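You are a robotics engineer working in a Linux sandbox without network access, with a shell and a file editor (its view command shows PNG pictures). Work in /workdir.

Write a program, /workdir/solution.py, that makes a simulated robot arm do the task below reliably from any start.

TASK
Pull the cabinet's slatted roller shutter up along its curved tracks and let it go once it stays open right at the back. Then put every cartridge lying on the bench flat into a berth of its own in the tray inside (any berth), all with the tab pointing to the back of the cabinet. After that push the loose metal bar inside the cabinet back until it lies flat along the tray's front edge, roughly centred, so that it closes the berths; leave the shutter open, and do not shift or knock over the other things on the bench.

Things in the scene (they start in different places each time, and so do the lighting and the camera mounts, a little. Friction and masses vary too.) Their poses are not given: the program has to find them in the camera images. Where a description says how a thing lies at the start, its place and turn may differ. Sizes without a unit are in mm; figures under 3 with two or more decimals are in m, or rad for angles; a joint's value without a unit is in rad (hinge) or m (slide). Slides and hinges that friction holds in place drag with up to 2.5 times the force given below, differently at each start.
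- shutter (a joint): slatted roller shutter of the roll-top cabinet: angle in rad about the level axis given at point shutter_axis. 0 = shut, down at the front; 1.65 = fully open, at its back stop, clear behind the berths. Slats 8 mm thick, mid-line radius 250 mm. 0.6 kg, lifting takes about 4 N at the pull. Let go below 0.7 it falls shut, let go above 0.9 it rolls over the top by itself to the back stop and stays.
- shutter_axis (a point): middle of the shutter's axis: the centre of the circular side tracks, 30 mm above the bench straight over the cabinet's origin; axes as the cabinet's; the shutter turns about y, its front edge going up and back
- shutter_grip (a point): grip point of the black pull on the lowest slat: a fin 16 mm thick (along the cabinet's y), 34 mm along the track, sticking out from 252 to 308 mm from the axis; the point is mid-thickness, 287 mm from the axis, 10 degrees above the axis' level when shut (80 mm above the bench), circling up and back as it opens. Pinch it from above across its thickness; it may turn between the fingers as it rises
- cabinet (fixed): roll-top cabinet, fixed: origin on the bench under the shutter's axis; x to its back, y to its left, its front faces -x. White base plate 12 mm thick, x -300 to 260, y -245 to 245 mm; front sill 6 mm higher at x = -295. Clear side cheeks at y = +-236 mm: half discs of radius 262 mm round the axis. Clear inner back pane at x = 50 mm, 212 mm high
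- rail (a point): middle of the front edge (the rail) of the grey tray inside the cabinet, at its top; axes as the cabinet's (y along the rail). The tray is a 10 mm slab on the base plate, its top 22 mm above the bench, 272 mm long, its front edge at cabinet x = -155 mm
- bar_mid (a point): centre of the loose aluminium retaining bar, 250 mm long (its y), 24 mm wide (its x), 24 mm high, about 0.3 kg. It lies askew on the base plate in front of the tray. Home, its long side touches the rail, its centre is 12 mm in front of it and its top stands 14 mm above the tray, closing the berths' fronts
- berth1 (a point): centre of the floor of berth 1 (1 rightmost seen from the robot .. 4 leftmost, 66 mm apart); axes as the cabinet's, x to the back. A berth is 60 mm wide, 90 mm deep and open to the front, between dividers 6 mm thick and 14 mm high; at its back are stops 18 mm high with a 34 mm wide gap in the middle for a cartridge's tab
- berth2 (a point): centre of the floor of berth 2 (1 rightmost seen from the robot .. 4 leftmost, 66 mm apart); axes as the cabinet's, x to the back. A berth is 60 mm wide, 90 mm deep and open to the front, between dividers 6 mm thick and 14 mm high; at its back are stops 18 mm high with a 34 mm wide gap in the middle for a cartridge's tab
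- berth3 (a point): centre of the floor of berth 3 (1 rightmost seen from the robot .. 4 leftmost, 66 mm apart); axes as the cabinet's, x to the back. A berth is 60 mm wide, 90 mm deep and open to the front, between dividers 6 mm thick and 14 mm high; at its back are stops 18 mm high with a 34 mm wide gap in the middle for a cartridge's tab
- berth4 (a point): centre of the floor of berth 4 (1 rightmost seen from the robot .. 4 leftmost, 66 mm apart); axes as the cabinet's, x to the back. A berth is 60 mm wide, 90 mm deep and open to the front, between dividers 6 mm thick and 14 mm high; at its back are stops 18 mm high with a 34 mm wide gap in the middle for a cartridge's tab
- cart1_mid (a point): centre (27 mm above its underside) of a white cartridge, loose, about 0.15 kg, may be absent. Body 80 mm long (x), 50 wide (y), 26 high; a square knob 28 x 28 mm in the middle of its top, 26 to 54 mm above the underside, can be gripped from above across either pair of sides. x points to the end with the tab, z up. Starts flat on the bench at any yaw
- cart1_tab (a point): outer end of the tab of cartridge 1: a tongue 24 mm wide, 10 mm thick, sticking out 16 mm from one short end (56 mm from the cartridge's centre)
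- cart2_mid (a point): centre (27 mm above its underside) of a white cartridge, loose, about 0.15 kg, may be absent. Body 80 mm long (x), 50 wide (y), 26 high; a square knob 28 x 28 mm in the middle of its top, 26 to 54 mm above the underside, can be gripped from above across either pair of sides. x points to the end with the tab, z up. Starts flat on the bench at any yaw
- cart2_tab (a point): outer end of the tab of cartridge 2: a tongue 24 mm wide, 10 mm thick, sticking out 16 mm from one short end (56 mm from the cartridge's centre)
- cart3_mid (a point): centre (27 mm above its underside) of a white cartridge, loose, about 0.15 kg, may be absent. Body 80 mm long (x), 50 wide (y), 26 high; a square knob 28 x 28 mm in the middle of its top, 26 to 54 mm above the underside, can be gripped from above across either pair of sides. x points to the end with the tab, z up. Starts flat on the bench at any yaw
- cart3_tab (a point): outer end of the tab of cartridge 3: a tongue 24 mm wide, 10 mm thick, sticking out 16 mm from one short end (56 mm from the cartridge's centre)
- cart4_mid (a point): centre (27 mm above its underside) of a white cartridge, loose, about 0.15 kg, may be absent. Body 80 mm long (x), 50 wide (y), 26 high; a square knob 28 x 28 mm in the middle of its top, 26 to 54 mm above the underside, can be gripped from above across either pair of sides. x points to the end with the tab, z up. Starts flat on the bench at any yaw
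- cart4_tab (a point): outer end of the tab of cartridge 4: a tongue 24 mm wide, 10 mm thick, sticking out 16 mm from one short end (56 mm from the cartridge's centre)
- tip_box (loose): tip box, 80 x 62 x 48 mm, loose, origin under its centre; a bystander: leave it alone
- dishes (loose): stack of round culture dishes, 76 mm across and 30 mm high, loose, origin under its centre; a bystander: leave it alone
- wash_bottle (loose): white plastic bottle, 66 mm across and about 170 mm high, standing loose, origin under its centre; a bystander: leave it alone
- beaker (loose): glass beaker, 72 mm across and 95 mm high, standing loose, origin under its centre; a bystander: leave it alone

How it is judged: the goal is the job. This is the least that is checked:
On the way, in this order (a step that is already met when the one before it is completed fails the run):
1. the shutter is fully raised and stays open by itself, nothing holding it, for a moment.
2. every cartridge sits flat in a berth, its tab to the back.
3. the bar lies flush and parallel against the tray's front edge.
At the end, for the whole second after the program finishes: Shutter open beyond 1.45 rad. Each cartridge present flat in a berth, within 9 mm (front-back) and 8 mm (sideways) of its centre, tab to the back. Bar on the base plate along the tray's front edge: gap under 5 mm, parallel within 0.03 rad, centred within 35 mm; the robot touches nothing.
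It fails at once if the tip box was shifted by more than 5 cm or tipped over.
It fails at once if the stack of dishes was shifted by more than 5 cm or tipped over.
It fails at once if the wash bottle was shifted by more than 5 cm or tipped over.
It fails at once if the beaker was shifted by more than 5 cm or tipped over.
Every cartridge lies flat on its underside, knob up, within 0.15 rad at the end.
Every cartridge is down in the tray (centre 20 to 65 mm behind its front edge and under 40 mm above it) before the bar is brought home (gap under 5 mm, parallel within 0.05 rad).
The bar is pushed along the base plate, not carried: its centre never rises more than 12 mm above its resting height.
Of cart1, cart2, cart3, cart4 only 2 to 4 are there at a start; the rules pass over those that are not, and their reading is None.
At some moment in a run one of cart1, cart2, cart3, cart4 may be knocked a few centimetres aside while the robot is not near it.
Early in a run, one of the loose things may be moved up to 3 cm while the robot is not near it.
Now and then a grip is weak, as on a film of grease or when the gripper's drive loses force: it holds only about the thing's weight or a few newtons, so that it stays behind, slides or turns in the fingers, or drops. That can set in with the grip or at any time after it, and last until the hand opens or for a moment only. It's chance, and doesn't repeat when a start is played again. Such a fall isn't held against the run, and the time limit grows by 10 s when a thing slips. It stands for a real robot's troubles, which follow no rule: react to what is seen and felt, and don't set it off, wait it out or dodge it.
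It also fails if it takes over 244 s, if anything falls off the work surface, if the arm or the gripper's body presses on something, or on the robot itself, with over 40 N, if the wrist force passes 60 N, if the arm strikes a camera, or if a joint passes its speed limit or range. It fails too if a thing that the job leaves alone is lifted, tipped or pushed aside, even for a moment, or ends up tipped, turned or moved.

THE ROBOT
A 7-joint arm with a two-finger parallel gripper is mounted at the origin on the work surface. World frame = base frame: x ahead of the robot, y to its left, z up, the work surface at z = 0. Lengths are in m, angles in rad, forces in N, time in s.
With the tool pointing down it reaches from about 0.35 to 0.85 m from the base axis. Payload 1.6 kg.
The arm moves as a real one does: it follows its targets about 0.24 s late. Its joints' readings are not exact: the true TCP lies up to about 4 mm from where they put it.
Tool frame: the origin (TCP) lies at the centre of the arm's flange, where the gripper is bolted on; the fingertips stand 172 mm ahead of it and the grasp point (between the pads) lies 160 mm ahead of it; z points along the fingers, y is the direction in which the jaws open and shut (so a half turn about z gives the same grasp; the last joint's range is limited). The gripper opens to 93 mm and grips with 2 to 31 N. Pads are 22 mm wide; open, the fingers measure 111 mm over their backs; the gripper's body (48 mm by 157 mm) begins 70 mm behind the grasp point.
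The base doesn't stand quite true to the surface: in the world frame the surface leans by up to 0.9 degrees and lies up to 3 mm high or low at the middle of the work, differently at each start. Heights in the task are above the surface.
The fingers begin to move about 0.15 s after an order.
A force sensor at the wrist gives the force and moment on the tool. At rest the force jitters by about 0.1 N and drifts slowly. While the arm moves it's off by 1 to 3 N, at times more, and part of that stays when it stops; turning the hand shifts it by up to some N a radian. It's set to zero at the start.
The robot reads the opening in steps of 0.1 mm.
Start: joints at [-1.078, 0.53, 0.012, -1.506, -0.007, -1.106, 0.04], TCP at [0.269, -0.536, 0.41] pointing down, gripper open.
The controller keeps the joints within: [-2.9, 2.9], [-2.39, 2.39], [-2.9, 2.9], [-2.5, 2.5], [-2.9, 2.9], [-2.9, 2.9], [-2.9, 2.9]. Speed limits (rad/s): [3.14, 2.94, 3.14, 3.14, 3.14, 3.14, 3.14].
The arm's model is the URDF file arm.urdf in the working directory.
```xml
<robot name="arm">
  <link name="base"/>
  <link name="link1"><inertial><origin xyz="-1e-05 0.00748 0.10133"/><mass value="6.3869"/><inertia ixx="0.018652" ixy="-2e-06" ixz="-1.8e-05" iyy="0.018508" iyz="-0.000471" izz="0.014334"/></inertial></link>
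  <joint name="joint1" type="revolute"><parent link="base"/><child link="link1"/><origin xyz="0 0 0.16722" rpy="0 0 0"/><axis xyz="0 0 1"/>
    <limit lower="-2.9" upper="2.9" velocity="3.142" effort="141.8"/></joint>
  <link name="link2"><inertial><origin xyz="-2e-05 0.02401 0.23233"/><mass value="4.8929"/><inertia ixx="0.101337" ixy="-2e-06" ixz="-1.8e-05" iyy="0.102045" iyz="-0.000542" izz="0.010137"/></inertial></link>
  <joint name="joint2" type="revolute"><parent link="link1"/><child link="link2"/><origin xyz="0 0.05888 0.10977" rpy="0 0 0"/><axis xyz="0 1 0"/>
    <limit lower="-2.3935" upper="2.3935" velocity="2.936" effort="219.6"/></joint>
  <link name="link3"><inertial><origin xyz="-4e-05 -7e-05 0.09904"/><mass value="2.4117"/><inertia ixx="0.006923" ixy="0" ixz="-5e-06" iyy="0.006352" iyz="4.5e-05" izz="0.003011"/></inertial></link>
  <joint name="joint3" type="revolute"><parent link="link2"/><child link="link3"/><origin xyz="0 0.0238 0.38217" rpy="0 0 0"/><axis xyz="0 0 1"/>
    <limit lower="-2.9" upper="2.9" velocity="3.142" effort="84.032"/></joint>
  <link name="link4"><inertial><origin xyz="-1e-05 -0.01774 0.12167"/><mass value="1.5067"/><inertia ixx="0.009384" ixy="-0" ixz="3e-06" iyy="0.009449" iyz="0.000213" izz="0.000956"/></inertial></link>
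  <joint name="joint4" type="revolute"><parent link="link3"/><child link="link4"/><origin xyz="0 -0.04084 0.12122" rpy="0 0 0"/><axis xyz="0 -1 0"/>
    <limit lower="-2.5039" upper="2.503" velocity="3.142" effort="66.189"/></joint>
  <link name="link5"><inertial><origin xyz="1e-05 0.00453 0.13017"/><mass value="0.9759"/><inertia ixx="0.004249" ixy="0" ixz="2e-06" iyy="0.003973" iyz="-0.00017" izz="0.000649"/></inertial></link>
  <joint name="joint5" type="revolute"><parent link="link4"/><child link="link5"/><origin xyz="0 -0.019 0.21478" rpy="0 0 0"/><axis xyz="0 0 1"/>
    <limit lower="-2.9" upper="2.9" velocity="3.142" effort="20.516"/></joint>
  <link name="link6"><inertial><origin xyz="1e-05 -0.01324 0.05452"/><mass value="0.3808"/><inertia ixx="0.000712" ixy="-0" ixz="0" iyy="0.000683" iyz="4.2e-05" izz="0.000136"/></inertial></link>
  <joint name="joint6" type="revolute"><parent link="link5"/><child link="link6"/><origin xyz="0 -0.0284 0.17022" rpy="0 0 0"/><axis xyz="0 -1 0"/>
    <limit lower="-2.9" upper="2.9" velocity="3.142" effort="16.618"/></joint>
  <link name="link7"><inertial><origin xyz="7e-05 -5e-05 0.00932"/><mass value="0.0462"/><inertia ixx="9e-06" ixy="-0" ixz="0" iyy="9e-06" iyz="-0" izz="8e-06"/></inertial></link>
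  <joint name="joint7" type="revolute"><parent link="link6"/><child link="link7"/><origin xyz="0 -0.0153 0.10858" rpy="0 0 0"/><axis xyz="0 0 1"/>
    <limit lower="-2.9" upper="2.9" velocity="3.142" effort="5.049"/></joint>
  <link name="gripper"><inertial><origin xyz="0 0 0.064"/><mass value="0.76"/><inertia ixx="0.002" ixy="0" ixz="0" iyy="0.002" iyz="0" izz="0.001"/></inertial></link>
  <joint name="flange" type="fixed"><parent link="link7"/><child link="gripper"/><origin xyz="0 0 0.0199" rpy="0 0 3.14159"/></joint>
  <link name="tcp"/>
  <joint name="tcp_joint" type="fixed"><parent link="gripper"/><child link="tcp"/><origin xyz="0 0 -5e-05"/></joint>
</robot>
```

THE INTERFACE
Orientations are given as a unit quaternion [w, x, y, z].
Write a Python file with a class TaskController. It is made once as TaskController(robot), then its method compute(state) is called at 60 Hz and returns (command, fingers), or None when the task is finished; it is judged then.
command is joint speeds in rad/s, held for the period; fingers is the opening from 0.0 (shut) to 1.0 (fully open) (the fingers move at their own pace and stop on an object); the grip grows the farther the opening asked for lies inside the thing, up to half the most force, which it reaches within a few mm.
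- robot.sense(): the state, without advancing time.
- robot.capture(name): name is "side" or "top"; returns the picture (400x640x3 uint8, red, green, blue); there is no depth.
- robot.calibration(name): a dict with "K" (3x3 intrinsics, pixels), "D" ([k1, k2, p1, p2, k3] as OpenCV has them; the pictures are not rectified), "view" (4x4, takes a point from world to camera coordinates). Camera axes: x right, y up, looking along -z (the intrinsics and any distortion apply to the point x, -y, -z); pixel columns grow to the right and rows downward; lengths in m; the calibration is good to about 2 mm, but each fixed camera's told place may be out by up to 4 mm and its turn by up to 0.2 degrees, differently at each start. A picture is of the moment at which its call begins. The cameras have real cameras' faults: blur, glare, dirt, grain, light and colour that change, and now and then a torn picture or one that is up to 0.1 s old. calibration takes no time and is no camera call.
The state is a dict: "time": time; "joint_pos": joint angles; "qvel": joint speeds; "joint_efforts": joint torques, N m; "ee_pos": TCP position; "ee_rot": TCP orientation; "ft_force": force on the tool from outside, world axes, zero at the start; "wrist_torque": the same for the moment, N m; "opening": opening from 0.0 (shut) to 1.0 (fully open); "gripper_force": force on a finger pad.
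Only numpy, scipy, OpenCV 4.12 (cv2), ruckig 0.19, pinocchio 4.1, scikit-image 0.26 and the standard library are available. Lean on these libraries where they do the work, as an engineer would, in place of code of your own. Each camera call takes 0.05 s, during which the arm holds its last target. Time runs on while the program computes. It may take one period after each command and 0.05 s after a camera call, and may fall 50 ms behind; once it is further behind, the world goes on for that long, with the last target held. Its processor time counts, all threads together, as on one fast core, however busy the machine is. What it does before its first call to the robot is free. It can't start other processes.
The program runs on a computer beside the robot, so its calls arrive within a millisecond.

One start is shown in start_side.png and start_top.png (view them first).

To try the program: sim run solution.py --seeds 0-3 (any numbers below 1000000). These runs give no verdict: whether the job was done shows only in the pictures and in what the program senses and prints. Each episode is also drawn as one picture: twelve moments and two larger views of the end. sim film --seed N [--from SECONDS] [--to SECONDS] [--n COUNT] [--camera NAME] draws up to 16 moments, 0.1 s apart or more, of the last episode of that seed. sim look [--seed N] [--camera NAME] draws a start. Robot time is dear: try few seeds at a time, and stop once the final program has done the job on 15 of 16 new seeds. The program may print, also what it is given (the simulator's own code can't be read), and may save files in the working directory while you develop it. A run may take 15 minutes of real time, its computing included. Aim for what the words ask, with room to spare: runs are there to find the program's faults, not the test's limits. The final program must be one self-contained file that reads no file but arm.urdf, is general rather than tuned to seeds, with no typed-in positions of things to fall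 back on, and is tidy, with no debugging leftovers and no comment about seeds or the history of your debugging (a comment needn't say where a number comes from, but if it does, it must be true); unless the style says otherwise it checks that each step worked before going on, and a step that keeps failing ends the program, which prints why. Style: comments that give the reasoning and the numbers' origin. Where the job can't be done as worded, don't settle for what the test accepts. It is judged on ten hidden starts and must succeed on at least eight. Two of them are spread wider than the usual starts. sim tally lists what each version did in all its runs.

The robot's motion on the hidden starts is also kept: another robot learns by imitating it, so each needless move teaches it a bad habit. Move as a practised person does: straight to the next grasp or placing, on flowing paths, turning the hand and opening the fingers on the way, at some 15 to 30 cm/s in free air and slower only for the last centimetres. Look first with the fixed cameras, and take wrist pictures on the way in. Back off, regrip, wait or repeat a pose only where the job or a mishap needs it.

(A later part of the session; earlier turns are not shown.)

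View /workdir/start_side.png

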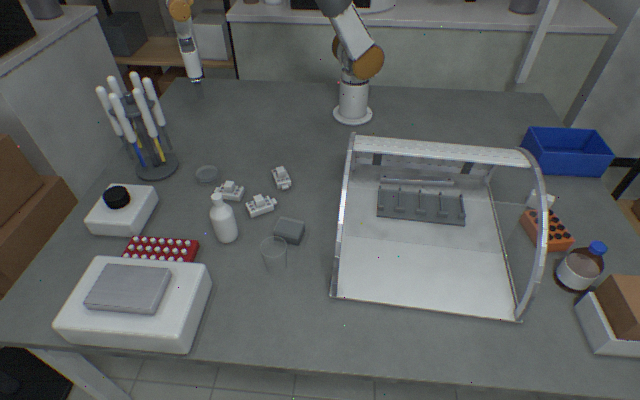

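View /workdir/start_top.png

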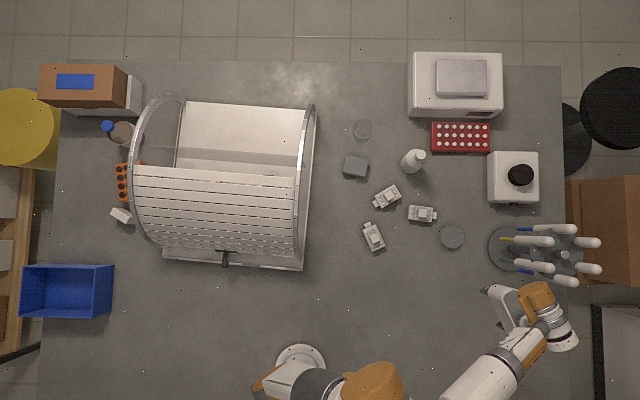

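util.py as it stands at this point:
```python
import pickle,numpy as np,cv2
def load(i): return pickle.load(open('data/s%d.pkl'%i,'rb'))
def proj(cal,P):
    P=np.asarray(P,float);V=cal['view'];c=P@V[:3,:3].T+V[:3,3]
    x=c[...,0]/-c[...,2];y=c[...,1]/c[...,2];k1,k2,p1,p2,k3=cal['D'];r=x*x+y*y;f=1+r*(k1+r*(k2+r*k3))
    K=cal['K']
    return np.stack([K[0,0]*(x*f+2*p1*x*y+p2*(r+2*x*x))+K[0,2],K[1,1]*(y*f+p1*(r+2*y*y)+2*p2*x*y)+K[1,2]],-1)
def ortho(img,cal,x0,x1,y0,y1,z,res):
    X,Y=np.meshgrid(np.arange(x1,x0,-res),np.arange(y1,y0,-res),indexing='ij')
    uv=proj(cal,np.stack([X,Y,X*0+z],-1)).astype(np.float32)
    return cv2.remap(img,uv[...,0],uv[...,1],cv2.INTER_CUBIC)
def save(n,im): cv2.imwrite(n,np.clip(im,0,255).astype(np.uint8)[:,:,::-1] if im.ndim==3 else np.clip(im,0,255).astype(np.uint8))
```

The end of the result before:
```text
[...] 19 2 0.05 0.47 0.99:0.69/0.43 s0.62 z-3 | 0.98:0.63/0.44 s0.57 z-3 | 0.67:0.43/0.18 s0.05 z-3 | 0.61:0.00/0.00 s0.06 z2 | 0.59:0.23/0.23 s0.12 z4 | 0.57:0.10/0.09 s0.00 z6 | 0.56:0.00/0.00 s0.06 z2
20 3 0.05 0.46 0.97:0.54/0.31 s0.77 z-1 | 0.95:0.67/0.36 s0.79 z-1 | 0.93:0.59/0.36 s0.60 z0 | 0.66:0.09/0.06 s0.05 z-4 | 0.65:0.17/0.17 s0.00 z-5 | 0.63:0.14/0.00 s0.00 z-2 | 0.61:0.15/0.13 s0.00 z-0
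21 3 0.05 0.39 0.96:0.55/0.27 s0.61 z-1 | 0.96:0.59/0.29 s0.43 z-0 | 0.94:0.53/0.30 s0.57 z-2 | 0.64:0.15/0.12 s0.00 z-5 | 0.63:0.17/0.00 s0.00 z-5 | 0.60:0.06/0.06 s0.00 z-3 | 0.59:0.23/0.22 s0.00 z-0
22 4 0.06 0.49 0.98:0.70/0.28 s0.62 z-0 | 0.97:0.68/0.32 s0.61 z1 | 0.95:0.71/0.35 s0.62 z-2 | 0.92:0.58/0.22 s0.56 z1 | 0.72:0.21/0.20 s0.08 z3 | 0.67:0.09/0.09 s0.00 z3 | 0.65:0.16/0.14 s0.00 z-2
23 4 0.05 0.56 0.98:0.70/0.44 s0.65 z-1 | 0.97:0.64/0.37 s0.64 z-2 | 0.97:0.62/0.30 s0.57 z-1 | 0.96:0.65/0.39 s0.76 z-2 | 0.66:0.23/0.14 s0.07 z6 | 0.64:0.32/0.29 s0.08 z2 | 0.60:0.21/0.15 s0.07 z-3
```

```bash
cd /workdir; cat > src/e_motion.py <<'E'

# ---------------------------------------------------------------------------------------------
# Motion. A hand pose is (x, y, z, yaw, lean): the grasp point, the heading of the tool's x axis,
# and the turn about the jaws' axis that swings the fingertips towards that heading.
# ---------------------------------------------------------------------------------------------

GRASP_AHEAD, TIP_BEYOND, PAD_HALF, STROKE = 0.160, 0.012, 0.011, 0.093
SPEED, ACCELERATION = 0.30, 0.9
TURN_SPEED = 1.9            # leaves the last joint room below 3.14 rad/s while the base swings too


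def pose(point, yaw, lean=0.0):
    return np.array([*point, yaw, lean])


def raised(hand, height):
    return hand + [0, 0, height, 0, 0]


def hand_rotation(hand):
    return turn(hand[3] * Z) @ turn(-hand[4] * Y) @ np.diag([1.0, -1.0, -1.0])


class Kinematics:
    def __init__(self):
        self.model = pin.buildModelFromUrdf("arm.urdf")
        self.data = self.model.createData()
        self.tcp = self.model.getFrameId("tcp")
        self.limit = self.model.upperPositionLimit - 0.04

    def hand(self, q):
        pin.framesForwardKinematics(self.model, self.data, q)
        tcp = self.data.oMf[self.tcp]
        R = tcp.rotation
        winding = q[0] + q[2] - q[6]        # the yaw counts whole turns as the joints do
        yaw = winding + wrap(np.arctan2(R[0, 1], -R[1, 1]) - winding)
        return pose(tcp.translation + GRASP_AHEAD * R[:, 2], yaw, np.arctan2(R[2, 0], -R[2, 2]))

    def solve(self, hand, q, rounds=3):
        """Joints for a hand pose, from a nearby guess. The spare freedom keeps the elbow up, and swings
        it a little only to lend the last joint some range."""
        R = hand_rotation(hand)
        p = hand[:3] - GRASP_AHEAD * R[:, 2]
        twist = np.arctan2(hand[1], hand[0]) - hand[3]
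        swing = -0.3 * np.sign(twist) * np.clip((abs(twist) - 2.0) / 1.15, 0, 1.2) ** 2
        for _ in range(rounds):
            J = pin.computeFrameJacobian(self.model, self.data, q, self.tcp, pin.LOCAL_WORLD_ALIGNED)
            tcp = pin.updateFramePlacement(self.model, self.data, self.tcp)
            error = np.r_[p - tcp.translation, pin.log3(R @ tcp.rotation.T), swing - q[2]]
            J = np.vstack([J, np.eye(7)[2]])
            step = np.linalg.solve(J.T @ J + 1e-5 * np.eye(7), J.T @ error)
            q = np.clip(q + step / max(1, np.abs(step).max() / 0.4), -self.limit, self.limit)
        return q

    def reaches(self, hand):
        bearing = np.arctan2(hand[1], hand[0])
        guess = np.array([bearing, 0.5, 0, -1.7, 0, -0.94, np.clip(bearing - hand[3], -2.8, 2.8)])
        q = self.solve(hand, guess, 12)
        return np.abs(self.hand(q) - hand).max() < 1e-3 and q[3] < -0.4     # elbow not stretched


def curve(corners, count=240):
    """Smooth curve from the first pose to the last that rounds off those between."""
    degree = min(2, len(corners) - 1)
    knots = np.r_[np.zeros(degree), np.linspace(0, 1, len(corners) - degree + 1), np.ones(degree)]
    return BSpline(knots, np.array(corners), degree)(np.linspace(0, 1, count))


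def timed(path, speed=SPEED, start_speed=0.0, end_speed=0.0):
    """One pose per period along a path, within the limits of speed, turning and acceleration."""
    steps = np.diff(path, axis=0)
    turning = np.maximum(np.abs(steps[:, 3]), 2 * np.abs(steps[:, 4])) * SPEED / TURN_SPEED
    ds = (np.linalg.norm(steps[:, :3], axis=1) ** 4 + turning ** 4) ** 0.25 + 1e-9
    heading = np.c_[steps[:, :3], steps[:, 3:] * SPEED / TURN_SPEED] / ds[:, None]
    bend = np.linalg.norm(np.diff(heading, axis=0), axis=1) / (0.5 * (ds[1:] + ds[:-1]))
    v = np.r_[start_speed, np.minimum(speed, np.sqrt(ACCELERATION / (bend + 1e-6))), end_speed]
    gain = 2 * ACCELERATION * np.r_[0, np.cumsum(ds)]
    v2 = np.minimum.accumulate(v ** 2 - gain) + gain
    v = np.sqrt(np.maximum(np.minimum.accumulate((v2 + gain)[::-1])[::-1] - gain, 0))
    t = np.r_[0, np.cumsum(2 * ds / (v[1:] + v[:-1] + 1e-6))]
    ticks = np.linspace(0, t[-1], int(np.ceil(t[-1] / DT)) + 1)[1:]
    return np.stack([np.interp(ticks, t, column) for column in path.T], 1)

E
cat > x1.py <<'E'
import pickle
class TaskController:
    def __init__(s,robot):
        cv2.setNumThreads(1)
        s.kin=Kinematics();s.r=robot;s.job=s.run();s.log=[];s.w=STROKE;s.pics={};s.tag=''
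    def compute(s,st):
        s.st=st
        c=next(s.job,None)
        if c is None: pickle.dump((s.log,s.pics),open('data/x1.pkl','wb'))
        return c
    def step(s,h):
        q=s.kin.solve(h,s.q);v=np.clip((q-s.q)/DT,-2.7,2.7);s.q=s.q+v*DT;s.h=h
        s.log.append((s.tag,s.st,s.q,h,s.kin.hand(s.st['joint_pos']),s.w))
        return v,s.w/STROKE
    def go(s,p):
        for h in p: yield s.step(h)
    def wait(s,t):
        for i in range(int(t*60)): yield s.step(s.h)
    def run(s):
        s.q=s.st['joint_pos'].copy();s.h=s.kin.hand(s.q)
        cams={n:Camera.from_calibration(s.r.calibration(n)) for n in('top','side')}
        ims={n:develop([s.r.capture(n) for i in range(3)]) for n in cams}
        F,c=survey_cabinet(ims,cams);yaw=pin.log3(F.R)[2];s.pics['F']=(F.R,F.p)
        yield s.step(s.h)
        g=pose(F(pull_point(0)),yaw);s.w=0.04;s.tag='go'
        p=timed(curve([s.h,pose(F([-.34,-.15,.22]),yaw),raised(g,.08),g]))
        yield from s.go(p[:60]);s.r.capture('top');yield from s.go(p[60:])
        s.tag='settle';yield from s.wait(.8)
        s.tag='close';s.w=0.0;yield from s.wait(1)
        s.tag='arc'
        p=timed(np.array([pose(F(pull_point(a)),yaw,0.5*(a/1.6)**2) for a in np.linspace(0,1.6,200)]),.18)
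        for h in p:
            yield s.step(h)
            if np.linalg.norm(s.st['ft_force'])>40:break
        s.tag='end';yield from s.wait(.5);s.w=.06;yield from s.wait(.8)
        s.tag='away';yield from s.go(timed(curve([s.h,raised(s.h,.08),pose([.5,-.25,.38],0),pose([.4,-.3,.25],0)])))
        yield from s.wait(.6)
        for n in cams:s.pics[n]=[s.r.capture(n) for i in range(3)]
E
cat src/a_head.py src/b_cab.py src/e_motion.py x1.py > exp1.py; sim run exp1.py --seeds 3; ls pics
python3 - <<'E'
import pickle,numpy as np
np.set_printoptions(precision=1,suppress=True,linewidth=200)
L,P=pickle.load(open('data/x1.pkl','rb'))
for i,(tag,st,q,h,m,w) in enumerate(L):
    if i and (i<30 and i%2==0 or 56<i<84 or (tag in('settle','close','end') and i%3==0) or i%10==0):
        dt=st['time']-L[i-1][1]['time']
        print(tag,'%.3f'%st['time'],'vc %.0f v %.0f'%(np.linalg.norm(h[:3]-L[i-1][3][:3])*6e4,np.linalg.norm(m[:3]-L[i-1][4][:3])*1e3/dt),(m-h)[:3]*1e3,st['ft_force'],'%.1f %.1f'%(st['opening']*93,st['gripper_force']))
E
```

```text
seed 3: ran (14.17 s)
  peaks (forces smoothed over 0.04 s; joint_speed as a share of its limit): {'wrist_N': 8.97, 'joint_speed': 0.27}
seed 3 drawn, picture: /workdir/pics/film_27_3.png
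1 run
film_27_3.png
go 0.333 vc 66 v 0 [-0.3 -2.2  0.1] [-0.1  0.   0.1] 93.0 0.0
go 0.367 vc 66 v 1 [-0.6 -4.4  0.2] [-0.   0.1  0. ] 93.0 0.0
go 0.400 vc 66 v 2 [-0.9 -6.5  0.4] [-0.1 -0.2 -0. ] 93.0 0.0
go 0.433 vc 66 v 4 [-1.2 -8.6  0.5] [-0.3 -0.  -0.1] 93.0 0.0
go 0.467 vc 159 v 8 [ -1.7 -12.2   0.8] [-0.1 -0.5 -0. ] 93.0 0.0
go 0.500 vc 159 v 14 [ -2.4 -17.1   1. ] [-0.3 -1.   0. ] 89.6 0.0
go 0.533 vc 207 v 29 [ -3.2 -22.6   1.3] [-0. -1.  0.] 82.9 0.0
go 0.567 vc 231 v 46 [ -4.2 -28.5   1.5] [-0.3 -0.3  0.2] 74.5 0.0
go 0.600 vc 255 v 65 [ -5.1 -34.8   1.7] [-0.4 -0.2  0.1] 65.3 0.0
go 0.633 vc 282 v 88 [ -6.  -41.3   1.8] [-0.2 -0.8  0.7] 55.7 0.0
go 0.667 vc 296 v 114 [ -6.8 -47.5   2. ] [ 0.1 -0.3 -0.2] 47.9 0.0
go 0.700 vc 298 v 141 [ -7.5 -52.9   2.2] [ 0.2 -0.4  0.1] 43.9 0.0
go 0.733 vc 298 v 167 [ -8.1 -57.5   2.4] [-0.4 -0.3 -0.4] 42.0 0.0
go 0.767 vc 298 v 191 [ -8.5 -61.2   2.6] [-0.6 -0.9 -1.1] 40.9 0.0
go 0.800 vc 298 v 214 [ -8.8 -64.2   2.9] [-0.4 -0.2 -1.5] 40.5 0.0
go 0.967 vc 298 v 280 [ -9.2 -70.8   4.4] [-0.6  0.4 -0.9] 40.0 0.0
go 1.133 vc 298 v 296 [ -9.1 -72.1   5.3] [-0.1  0.5 -1. ] 40.0 0.0
go 1.250 vc 298 v 297 [ -9.  -72.3   5.6] [-0.5 -0.6  0.4] 40.0 0.0
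go 1.267 vc 298 v 297 [ -9.  -72.3   5.6] [ 0.1 -0.   0.3] 40.0 0.0
go 1.283 vc 298 v 299 [ -9.1 -72.3   5.6] [ 0.4 -0.4 -0.6] 40.0 0.0
go 1.300 vc 298 v 297 [ -9.1 -72.3   5.6] [-0.2 -0.8 -0.3] 40.0 0.0
go 1.317 vc 298 v 298 [ -9.1 -72.3   5.6] [-0.3 -0.2  0.2] 40.0 0.0
go 1.383 vc 298 v 298 [ -6.9 -57.6   4.8] [-0.7 -0.5  0.7] 40.0 0.0
go 1.400 vc 298 v 296 [ -6.9 -57.6   4.8] [ 0.2 -0.4 -0.7] 40.0 0.0
go 1.417 vc 298 v 289 [ -7.  -57.8   4.8] [ 0.9  0.2 -0. ] 40.0 0.0
go 1.433 vc 298 v 278 [ -7.2 -58.1   4.9] [0.9 1.  0.7] 40.0 0.0
go 1.450 vc 298 v 260 [ -7.4 -58.7   5. ] [1.3 0.  0.1] 40.0 0.0
go 1.467 vc 298 v 245 [ -7.6 -59.5   5.2] [ 0.6  0.1 -0.5] 40.0 0.0
go 1.483 vc 298 v 235 [ -7.8 -60.6   5.3] [ 0.7 -0.  -1. ] 40.0 0.0
go 1.500 vc 298 v 229 [ -8.  -61.7   5.4] [-1.  -0.1 -1.3] 40.0 0.0
go 1.517 vc 298 v 227 [ -8.2 -62.9   5.5] [-0.9 -1.  -1. ] 40.0 0.0
go 1.533 vc 298 v 230 [ -8.3 -64.    5.6] [-0.5 -1.5 -0.4] 40.0 0.0
go 1.550 vc 298 v 232 [ -8.4 -65.1   5.7] [ 0.3 -1.8 -0.4] 40.0 0.0
go 1.567 vc 298 v 238 [ -8.6 -66.1   5.7] [-0.4 -1.6  0.2] 40.0 0.0
go 1.583 vc 298 v 246 [ -8.7 -67.    5.7] [-1.1 -1.1  0.6] 40.0 0.0
go 1.600 vc 298 v 251 [ -8.8 -67.7   5.7] [-0.7 -1.4  1.5] 40.0 0.0
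go 1.617 vc 298 v 257 [ -8.9 -68.4   5.7] [-0.4 -0.4  0.9] 40.0 0.0
go 1.633 vc 298 v 265 [ -9.  -68.9   5.7] [-0.8 -1.2  0.2] 40.0 0.0
go 1.650 vc 298 v 269 [ -9.1 -69.4   5.7] [-1.2 -0.4  0.4] 40.0 0.0
go 1.667 vc 298 v 273 [ -9.2 -69.8   5.7] [-0.9 -0.3  0.1] 40.0 0.0
go 1.683 vc 298 v 279 [ -9.3 -70.2   5.7] [ 1.4 -0.2  0.5] 40.0 0.0
go 1.700 vc 298 v 280 [ -9.4 -70.4   5.7] [ 0.5 -0.2  1.2] 40.0 0.0
go 1.717 vc 298 v 283 [ -9.4 -70.7   5.8] [ 1.2 -0.7  1.3] 40.0 0.0
go 1.733 vc 298 v 286 [ -9.5 -70.9   5.8] [ 1.7 -1.2  0.8] 40.0 0.0
go 1.850 vc 298 v 293 [ -9.7 -71.7   6.3] [-0.4 -1.8  0.1] 40.0 0.0
go 2.017 vc 298 v 296 [ -9.9 -72.    6.9] [-0.6  1.   0.7] 40.0 0.0
go 2.183 vc 298 v 298 [-10.3 -72.2   7.5] [-0.3 -0.3 -0.8] 40.0 0.0
go 2.350 vc 298 v 296 [-10.9 -72.2   8.5] [ 0.5  0.8 -0.3] 40.0 0.0
go 2.517 vc 298 v 295 [-12.1 -72.2  10.1] [-1.2 -0.4  0.2] 40.0 0.0
go 2.683 vc 299 v 298 [-14.8 -71.8  12.6] [ 0.3 -0.2 -1.4] 40.0 0.0
go 2.850 vc 299 v 292 [-18.  -64.5  20.6] [ 0.7 -0.3 -0.1] 40.0 0.0
go 3.017 vc 298 v 280 [-18.9 -56.8  39.7] [-0.5 -0.6 -0.2] 40.0 0.0
go 3.183 vc 230 v 290 [-11.9 -35.9  57.5] [-0.7  0.4 -0.3] 40.0 0.0
go 3.350 vc 81 v 257 [ -4.3 -12.8  44.8] [-0.1 -0.3 -1. ] 40.0 0.0
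settle 3.450 vc 0 v 195 [-2.1 -5.5 27. ] [-0.8  0.5 -0.8] 40.0 0.0
settle 3.500 vc 0 v 156 [-1.5 -3.5 18.8] [-0.5 -0.3 -0.8] 40.0 0.0
settle 3.517 vc 0 v 143 [-1.5 -3.  16.5] [-0.4  0.5 -0.5] 40.0 0.0
settle 3.550 vc 0 v 116 [-1.4 -2.3 12.4] [-0.8  1.1 -0.5] 40.0 0.0
settle 3.600 vc 0 v 77 [-1.3 -1.6  8. ] [-0.6  0.  -0.6] 40.0 0.0
settle 3.650 vc 0 v 45 [-0.9 -1.1  5.3] [-0.1 -0.5 -0.4] 40.0 0.0
settle 3.683 vc 0 v 31 [-0.5 -0.8  4.3] [-0.  -0.2 -0.3] 40.0 0.0
settle 3.700 vc 0 v 26 [-0.3 -0.6  4. ] [-0.2 -0.1 -0.6] 40.0 0.0
settle 3.750 vc 0 v 16 [ 0.2 -0.3  3.3] [-0.3  0.4 -0.2] 40.0 0.0
settle 3.800 vc 0 v 11 [0.6 0.  2.9] [ 0.   0.2 -0.2] 40.0 0.0
settle 3.850 vc 0 v 8 [0.8 0.2 2.6] [-0.4 -0.2 -0.2] 40.0 0.0
settle 3.900 vc 0 v 7 [0.9 0.3 2.2] [-0.2 -0.  -0. ] 40.0 0.0
settle 3.950 vc 0 v 8 [0.8 0.3 1.8] [ 0.   0.  -0.2] 40.0 0.0
settle 4.000 vc 0 v 8 [0.7 0.3 1.5] [-0.  -0.  -0.1] 40.0 0.0
settle 4.017 vc 0 v 8 [0.7 0.2 1.3] [ 0.1 -0.1 -0.2] 40.0 0.0
settle 4.050 vc 0 v 7 [0.6 0.2 1.1] [-0.4 -0.1 -0. ] 40.0 0.0
settle 4.100 vc 0 v 6 [0.6 0.2 0.8] [-0.4  0.   0. ] 40.0 0.0
settle 4.150 vc 0 v 3 [0.5 0.2 0.6] [-0.1 -0.2 -0.2] 40.0 0.0
settle 4.183 vc 0 v 3 [0.5 0.1 0.5] [-0.2  0.1 -0.4] 40.0 0.0
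settle 4.200 vc 0 v 2 [0.5 0.1 0.5] [ 0.1 -0.1 -0. ] 40.0 0.0
close 4.250 vc 0 v 2 [0.4 0.1 0.4] [-0.3  0.2 -0.1] 40.0 0.0
close 4.300 vc 0 v 1 [0.4 0.1 0.3] [-0.2  0.   0.1] 40.0 0.0
close 4.350 vc 0 v 1 [0.4 0.1 0.3] [-0.5 -0.1 -0.2] 40.0 0.0
close 4.400 vc 0 v 1 [0.4 0.1 0.2] [-0.2 -0.1  0.1] 40.0 0.0
close 4.450 vc 0 v 1 [0.4 0.1 0.2] [-0.4 -0.2 -0. ] 33.6 0.0
close 4.500 vc 0 v 0 [0.4 0.1 0.2] [-0.5 -0.1 -0. ] 21.5 0.0
close 4.517 vc 0 v 1 [0.4 0.1 0.2] [-0.5 -0.  -0.3] 16.9 0.0
close 4.550 vc 0 v 0 [0.4 0.2 0.2] [-1.1  1.   0.9] 15.9 15.5
close 4.600 vc 0 v 1 [0.4 0.2 0.2] [-0.3 -0.6  0.5] 15.9 15.5
close 4.650 vc 0 v 1 [0.4 0.2 0.2] [-0.4 -0.3  0.5] 15.9 15.5
close 4.683 vc 0 v 0 [0.4 0.2 0.2] [-0.2 -0.2  0.5] 15.9 15.5
close 4.700 vc 0 v 0 [0.4 0.2 0.2] [-0.4 -0.2  0.7] 15.9 15.5
close 4.750 vc 0 v 0 [0.4 0.2 0.2] [-0.3 -0.4  0.6] 15.9 15.5
close 4.800 vc 0 v 0 [0.4 0.2 0.2] [-0.7 -0.3  1.1] 15.9 15.5
close 4.850 vc 0 v 0 [0.4 0.2 0.2] [-0.8 -0.1  1.4] 15.9 15.5
close 4.900 vc 0 v 0 [0.4 0.2 0.2] [-0.8 -0.3  1.5] 15.9 15.5
close 4.950 vc 0 v 0 [0.4 0.2 0.2] [-0.9 -0.1  1.6] 15.9 15.5
close 5.000 vc 0 v 0 [0.4 0.2 0.2] [-0.9  0.   1.2] 15.9 15.5
close 5.017 vc 0 v 0 [0.4 0.2 0.2] [-0.9  0.   1.5] 15.9 15.5
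close 5.050 vc 0 v 0 [0.4 0.2 0.2] [-0.8  0.   1.4] 15.9 15.5
close 5.100 vc 0 v 1 [0.4 0.2 0.2] [-0.8  0.   2.2] 15.9 15.5
close 5.150 vc 0 v 0 [0.4 0.2 0.2] [-0.9  0.1  2.3] 15.9 15.5
close 5.183 vc 0 v 0 [0.4 0.2 0.2] [-0.9  0.2  2.3] 15.9 15.5
close 5.200 vc 0 v 0 [0.4 0.2 0.2] [-0.9 -0.   2.3] 15.9 15.5
arc 5.350 vc 99 v 0 [-0.7  0.2 -5.9] [-0.8  0.3  2.3] 15.9 15.5
arc 5.517 vc 180 v 48 [ -6.7   0.  -29.5] [ 5.3  0.4 -7.9] 15.9 15.5
arc 5.683 vc 180 v 147 [-13.1  -0.3 -40.1] [ 2.7 -0.7 -7.1] 15.9 15.5
arc 5.850 vc 180 v 170 [-18.5  -0.6 -40.9] [ 0.7 -1.6 -6.9] 15.9 15.5
arc 6.017 vc 180 v 174 [-23.4  -1.  -39.8] [-0.9 -2.4 -6.6] 15.9 15.5
arc 6.183 vc 180 v 176 [-28.1  -1.3 -37.8] [-1.7 -3.5 -4.8] 15.9 15.5
arc 6.350 vc 179 v 176 [-32.4  -1.6 -35.2] [-4.5 -1.9 -3.7] 15.9 15.5
arc 6.517 vc 179 v 177 [-36.2  -1.9 -32.1] [-7.  -4.1 -0.9] 15.9 15.5
arc 6.683 vc 179 v 188 [-39.2  -2.1 -28.2] [-7.  -3.5  1. ] 15.9 15.5
arc 6.850 vc 179 v 182 [-40.8  -2.3 -23.3] [-5.6 -4.7  1. ] 15.9 15.5
arc 7.017 vc 178 v 183 [-42.3  -2.5 -18.8] [-4.2 -5.7  3.4] 15.9 15.5
arc 7.183 vc 177 v 179 [-43.3  -2.6 -14.1] [-3.6 -4.7  2. ] 15.9 15.5
arc 7.350 vc 176 v 180 [-44.2  -2.8  -9.6] [-3.2 -4.8  2.6] 15.9 15.5
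arc 7.517 vc 175 v 178 [-44.3  -2.8  -5. ] [-0.9 -4.6  1. ] 15.9 15.5
arc 7.683 vc 173 v 180 [-43.8  -2.9  -0.4] [-2.1 -5.5  2. ] 15.9 15.5
arc 7.850 vc 150 v 176 [-42.3  -2.8   3.8] [-1.  -6.6  2.3] 15.9 15.5
arc 8.017 vc 31 v 159 [-25.6  -2.6   4.2] [ 0.1 -5.   2.8] 15.9 15.5
end 8.050 vc 0 v 145 [-20.7  -2.5   3.6] [ 1.4 -5.   2.4] 15.9 15.5
end 8.100 vc 0 v 118 [-14.3  -2.4   2.7] [ 1.8 -4.9  2.6] 15.9 15.5
end 8.150 vc 0 v 89 [-9.5 -2.3  1.8] [ 2.1 -5.1  2.7] 15.9 15.5
end 8.183 vc 0 v 69 [-7.  -2.3  1.4] [ 2.  -5.5  2.3] 15.9 15.5
end 8.200 vc 0 v 60 [-6.1 -2.3  1.2] [ 1.5 -5.2  2. ] 15.9 15.5
end 8.250 vc 0 v 37 [-3.9 -2.3  0.8] [ 1.8 -4.4  1.4] 15.9 15.5
end 8.300 vc 0 v 23 [-2.6 -2.3  0.6] [ 1.5 -4.5  1.5] 15.9 15.5
end 8.350 vc 0 v 13 [-1.8 -2.2  0.4] [ 2.  -4.8  0.5] 15.9 15.5
end 8.400 vc 0 v 8 [-1.3 -2.2  0.3] [ 1.7 -5.2  0.2] 15.9 15.5
end 8.450 vc 0 v 5 [-1.  -2.2  0.3] [ 1.5 -5.  -0.3] 15.9 15.5
end 8.500 vc 0 v 4 [-0.8 -2.2  0.2] [ 1.4 -5.  -0.4] 15.9 15.5
end 8.517 vc 0 v 3 [-0.7 -2.2  0.2] [ 1.7 -4.9 -0.4] 15.9 15.5
end 8.550 vc 0 v 3 [-0.6 -2.2  0.2] [ 1.5 -5.1 -0.6] 15.9 15.5
end 8.600 vc 0 v 1 [-0.5 -2.2  0.2] [ 1.5 -4.8 -0.5] 15.9 15.5
end 8.650 vc 0 v 1 [-0.5 -2.2  0.2] [ 1.5 -4.8 -0.4] 15.9 15.5
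end 8.683 vc 0 v 1 [-0.4 -2.2  0.2] [ 1.4 -4.6 -0.5] 15.9 15.5
end 8.700 vc 0 v 18 [-0.4 -1.9  0.2] [-0.2 -0.2 -0.3] 17.1 0.0
end 8.750 vc 0 v 22 [-0.2 -0.9  0.3] [-0.3  0.2 -0.5] 26.0 0.0
end 8.800 vc 0 v 13 [-0.2 -0.1  0.3] [-0.4  0.2 -0.3] 39.0 0.0
end 8.850 vc 0 v 4 [-0.1  0.2  0.4] [-0.2 -0.1 -0.4] 51.7 0.0
end 8.900 vc 0 v 2 [-0.1  0.2  0.4] [-0.2 -0.1 -0.5] 57.1 0.0
end 8.950 vc 0 v 1 [-0.   0.3  0.3] [-0.4 -0.1 -0.2] 59.0 0.0
end 9.000 vc 0 v 1 [0.  0.3 0.2] [ 0.1 -0.2 -0.5] 59.6 0.0
end 9.017 vc 0 v 1 [0.  0.3 0.2] [-0.1 -0.2 -0.5] 59.7 0.0
end 9.050 vc 0 v 1 [0.  0.3 0.2] [-0.3  0.2 -0.6] 59.8 0.0
end 9.100 vc 0 v 1 [0.1 0.3 0.2] [-0.1  0.1 -0.4] 59.9 0.0
end 9.150 vc 0 v 1 [0.1 0.3 0.2] [-0.2 -0.2 -0.4] 59.9 0.0
end 9.183 vc 0 v 0 [0.1 0.3 0.2] [-0.3 -0.1 -0.5] 59.9 0.0
end 9.200 vc 0 v 0 [0.1 0.3 0.2] [-0.2 -0.1 -0.7] 60.0 0.0
end 9.250 vc 0 v 1 [0.1 0.3 0.2] [-0.4 -0.  -0.3] 60.0 0.0
end 9.300 vc 0 v 1 [0.1 0.3 0.2] [-0.3  0.  -0.2] 60.0 0.0
away 9.350 vc 24 v 0 [ 0.1  0.4 -0.6] [-0.5  0.  -0.3] 60.0 0.0
away 9.517 vc 171 v 7 [  1.9   3.5 -16.8] [-0.2 -0.1 -0.4] 60.0 0.0
away 9.683 vc 286 v 108 [ 12.8  25.2 -35.6] [-0.1 -0.1 -0.4] 60.0 0.0
away 9.850 vc 298 v 221 [ 27.7  51.4 -29.1] [ 0.5 -0.4  0.2] 60.0 0.0
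away 10.017 vc 298 v 280 [ 34.8  61.4 -14.6] [-0.4  1.  -1.1] 60.0 0.0
away 10.183 vc 298 v 296 [36.7 63.7 -5.6] [-0.3  0.3 -0.8] 60.0 0.0
away 10.350 vc 298 v 297 [37.2 64.2 -0.4] [-0.6  0.1 -0.6] 60.0 0.0
away 10.517 vc 298 v 297 [37.4 64.2  2.9] [-0.9  0.4 -0.2] 60.0 0.0
away 10.683 vc 298 v 300 [38.4 63.5  6.3] [-0.8 -0.3 -1. ] 60.0 0.0
away 10.850 vc 299 v 297 [40.1 62.2 10.4] [ 0.9  1.  -1.1] 60.0 0.0
away 11.017 vc 299 v 298 [42.  60.  15.5] [-0.  -0.2  0.2] 60.0 0.0
away 11.183 vc 299 v 300 [44.1 56.8 21.7] [ 0.7  1.5 -0.7] 60.0 0.0
away 11.350 vc 299 v 299 [46.  52.4 29.1] [0.  0.3 0.3] 60.0 0.0
away 11.517 vc 299 v 296 [47.2 45.6 38.2] [-0.1  0.5 -0.1] 60.0 0.0
away 11.683 vc 246 v 299 [46.5 35.7 45.4] [ 0.2  0.  -0.2] 60.0 0.0
away 11.850 vc 92 v 272 [33.  19.8 36.6] [ 0.3  0.1 -1.4] 60.0 0.0
away 12.017 vc 0 v 158 [13.3  6.5 16. ] [-0.1 -0.6 -0.9] 60.0 0.0
away 12.183 vc 0 v 48 [3.9 1.4 4.9] [-0.6 -0.5 -0.1] 60.0 0.0
away 12.350 vc 0 v 12 [1.7 0.1 2. ] [ 0.  -0.  -0.2] 60.0 0.0
away 12.517 vc 0 v 6 [ 0.8 -0.1  1. ] [-0.1 -0.2 -0.3] 60.0 0.0
```

```bash
cd /workdir; python3 - <<'E'
from util import *
L,P=pickle.load(open('data/x1.pkl','rb'))
t=np.mean(P['top'],0);s=np.mean(P['side'],0)
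save('a.png',np.vstack([cv2.resize(t[70:310,130:530],None,fx=4,fy=4,interpolation=cv2.INTER_CUBIC),cv2.resize(s[20:260,170:570],None,fx=4,fy=4,interpolation=cv2.INTER_CUBIC)])*1.1)
E
```

View /workdir/a.png

View /workdir/pics/film_27_3.png

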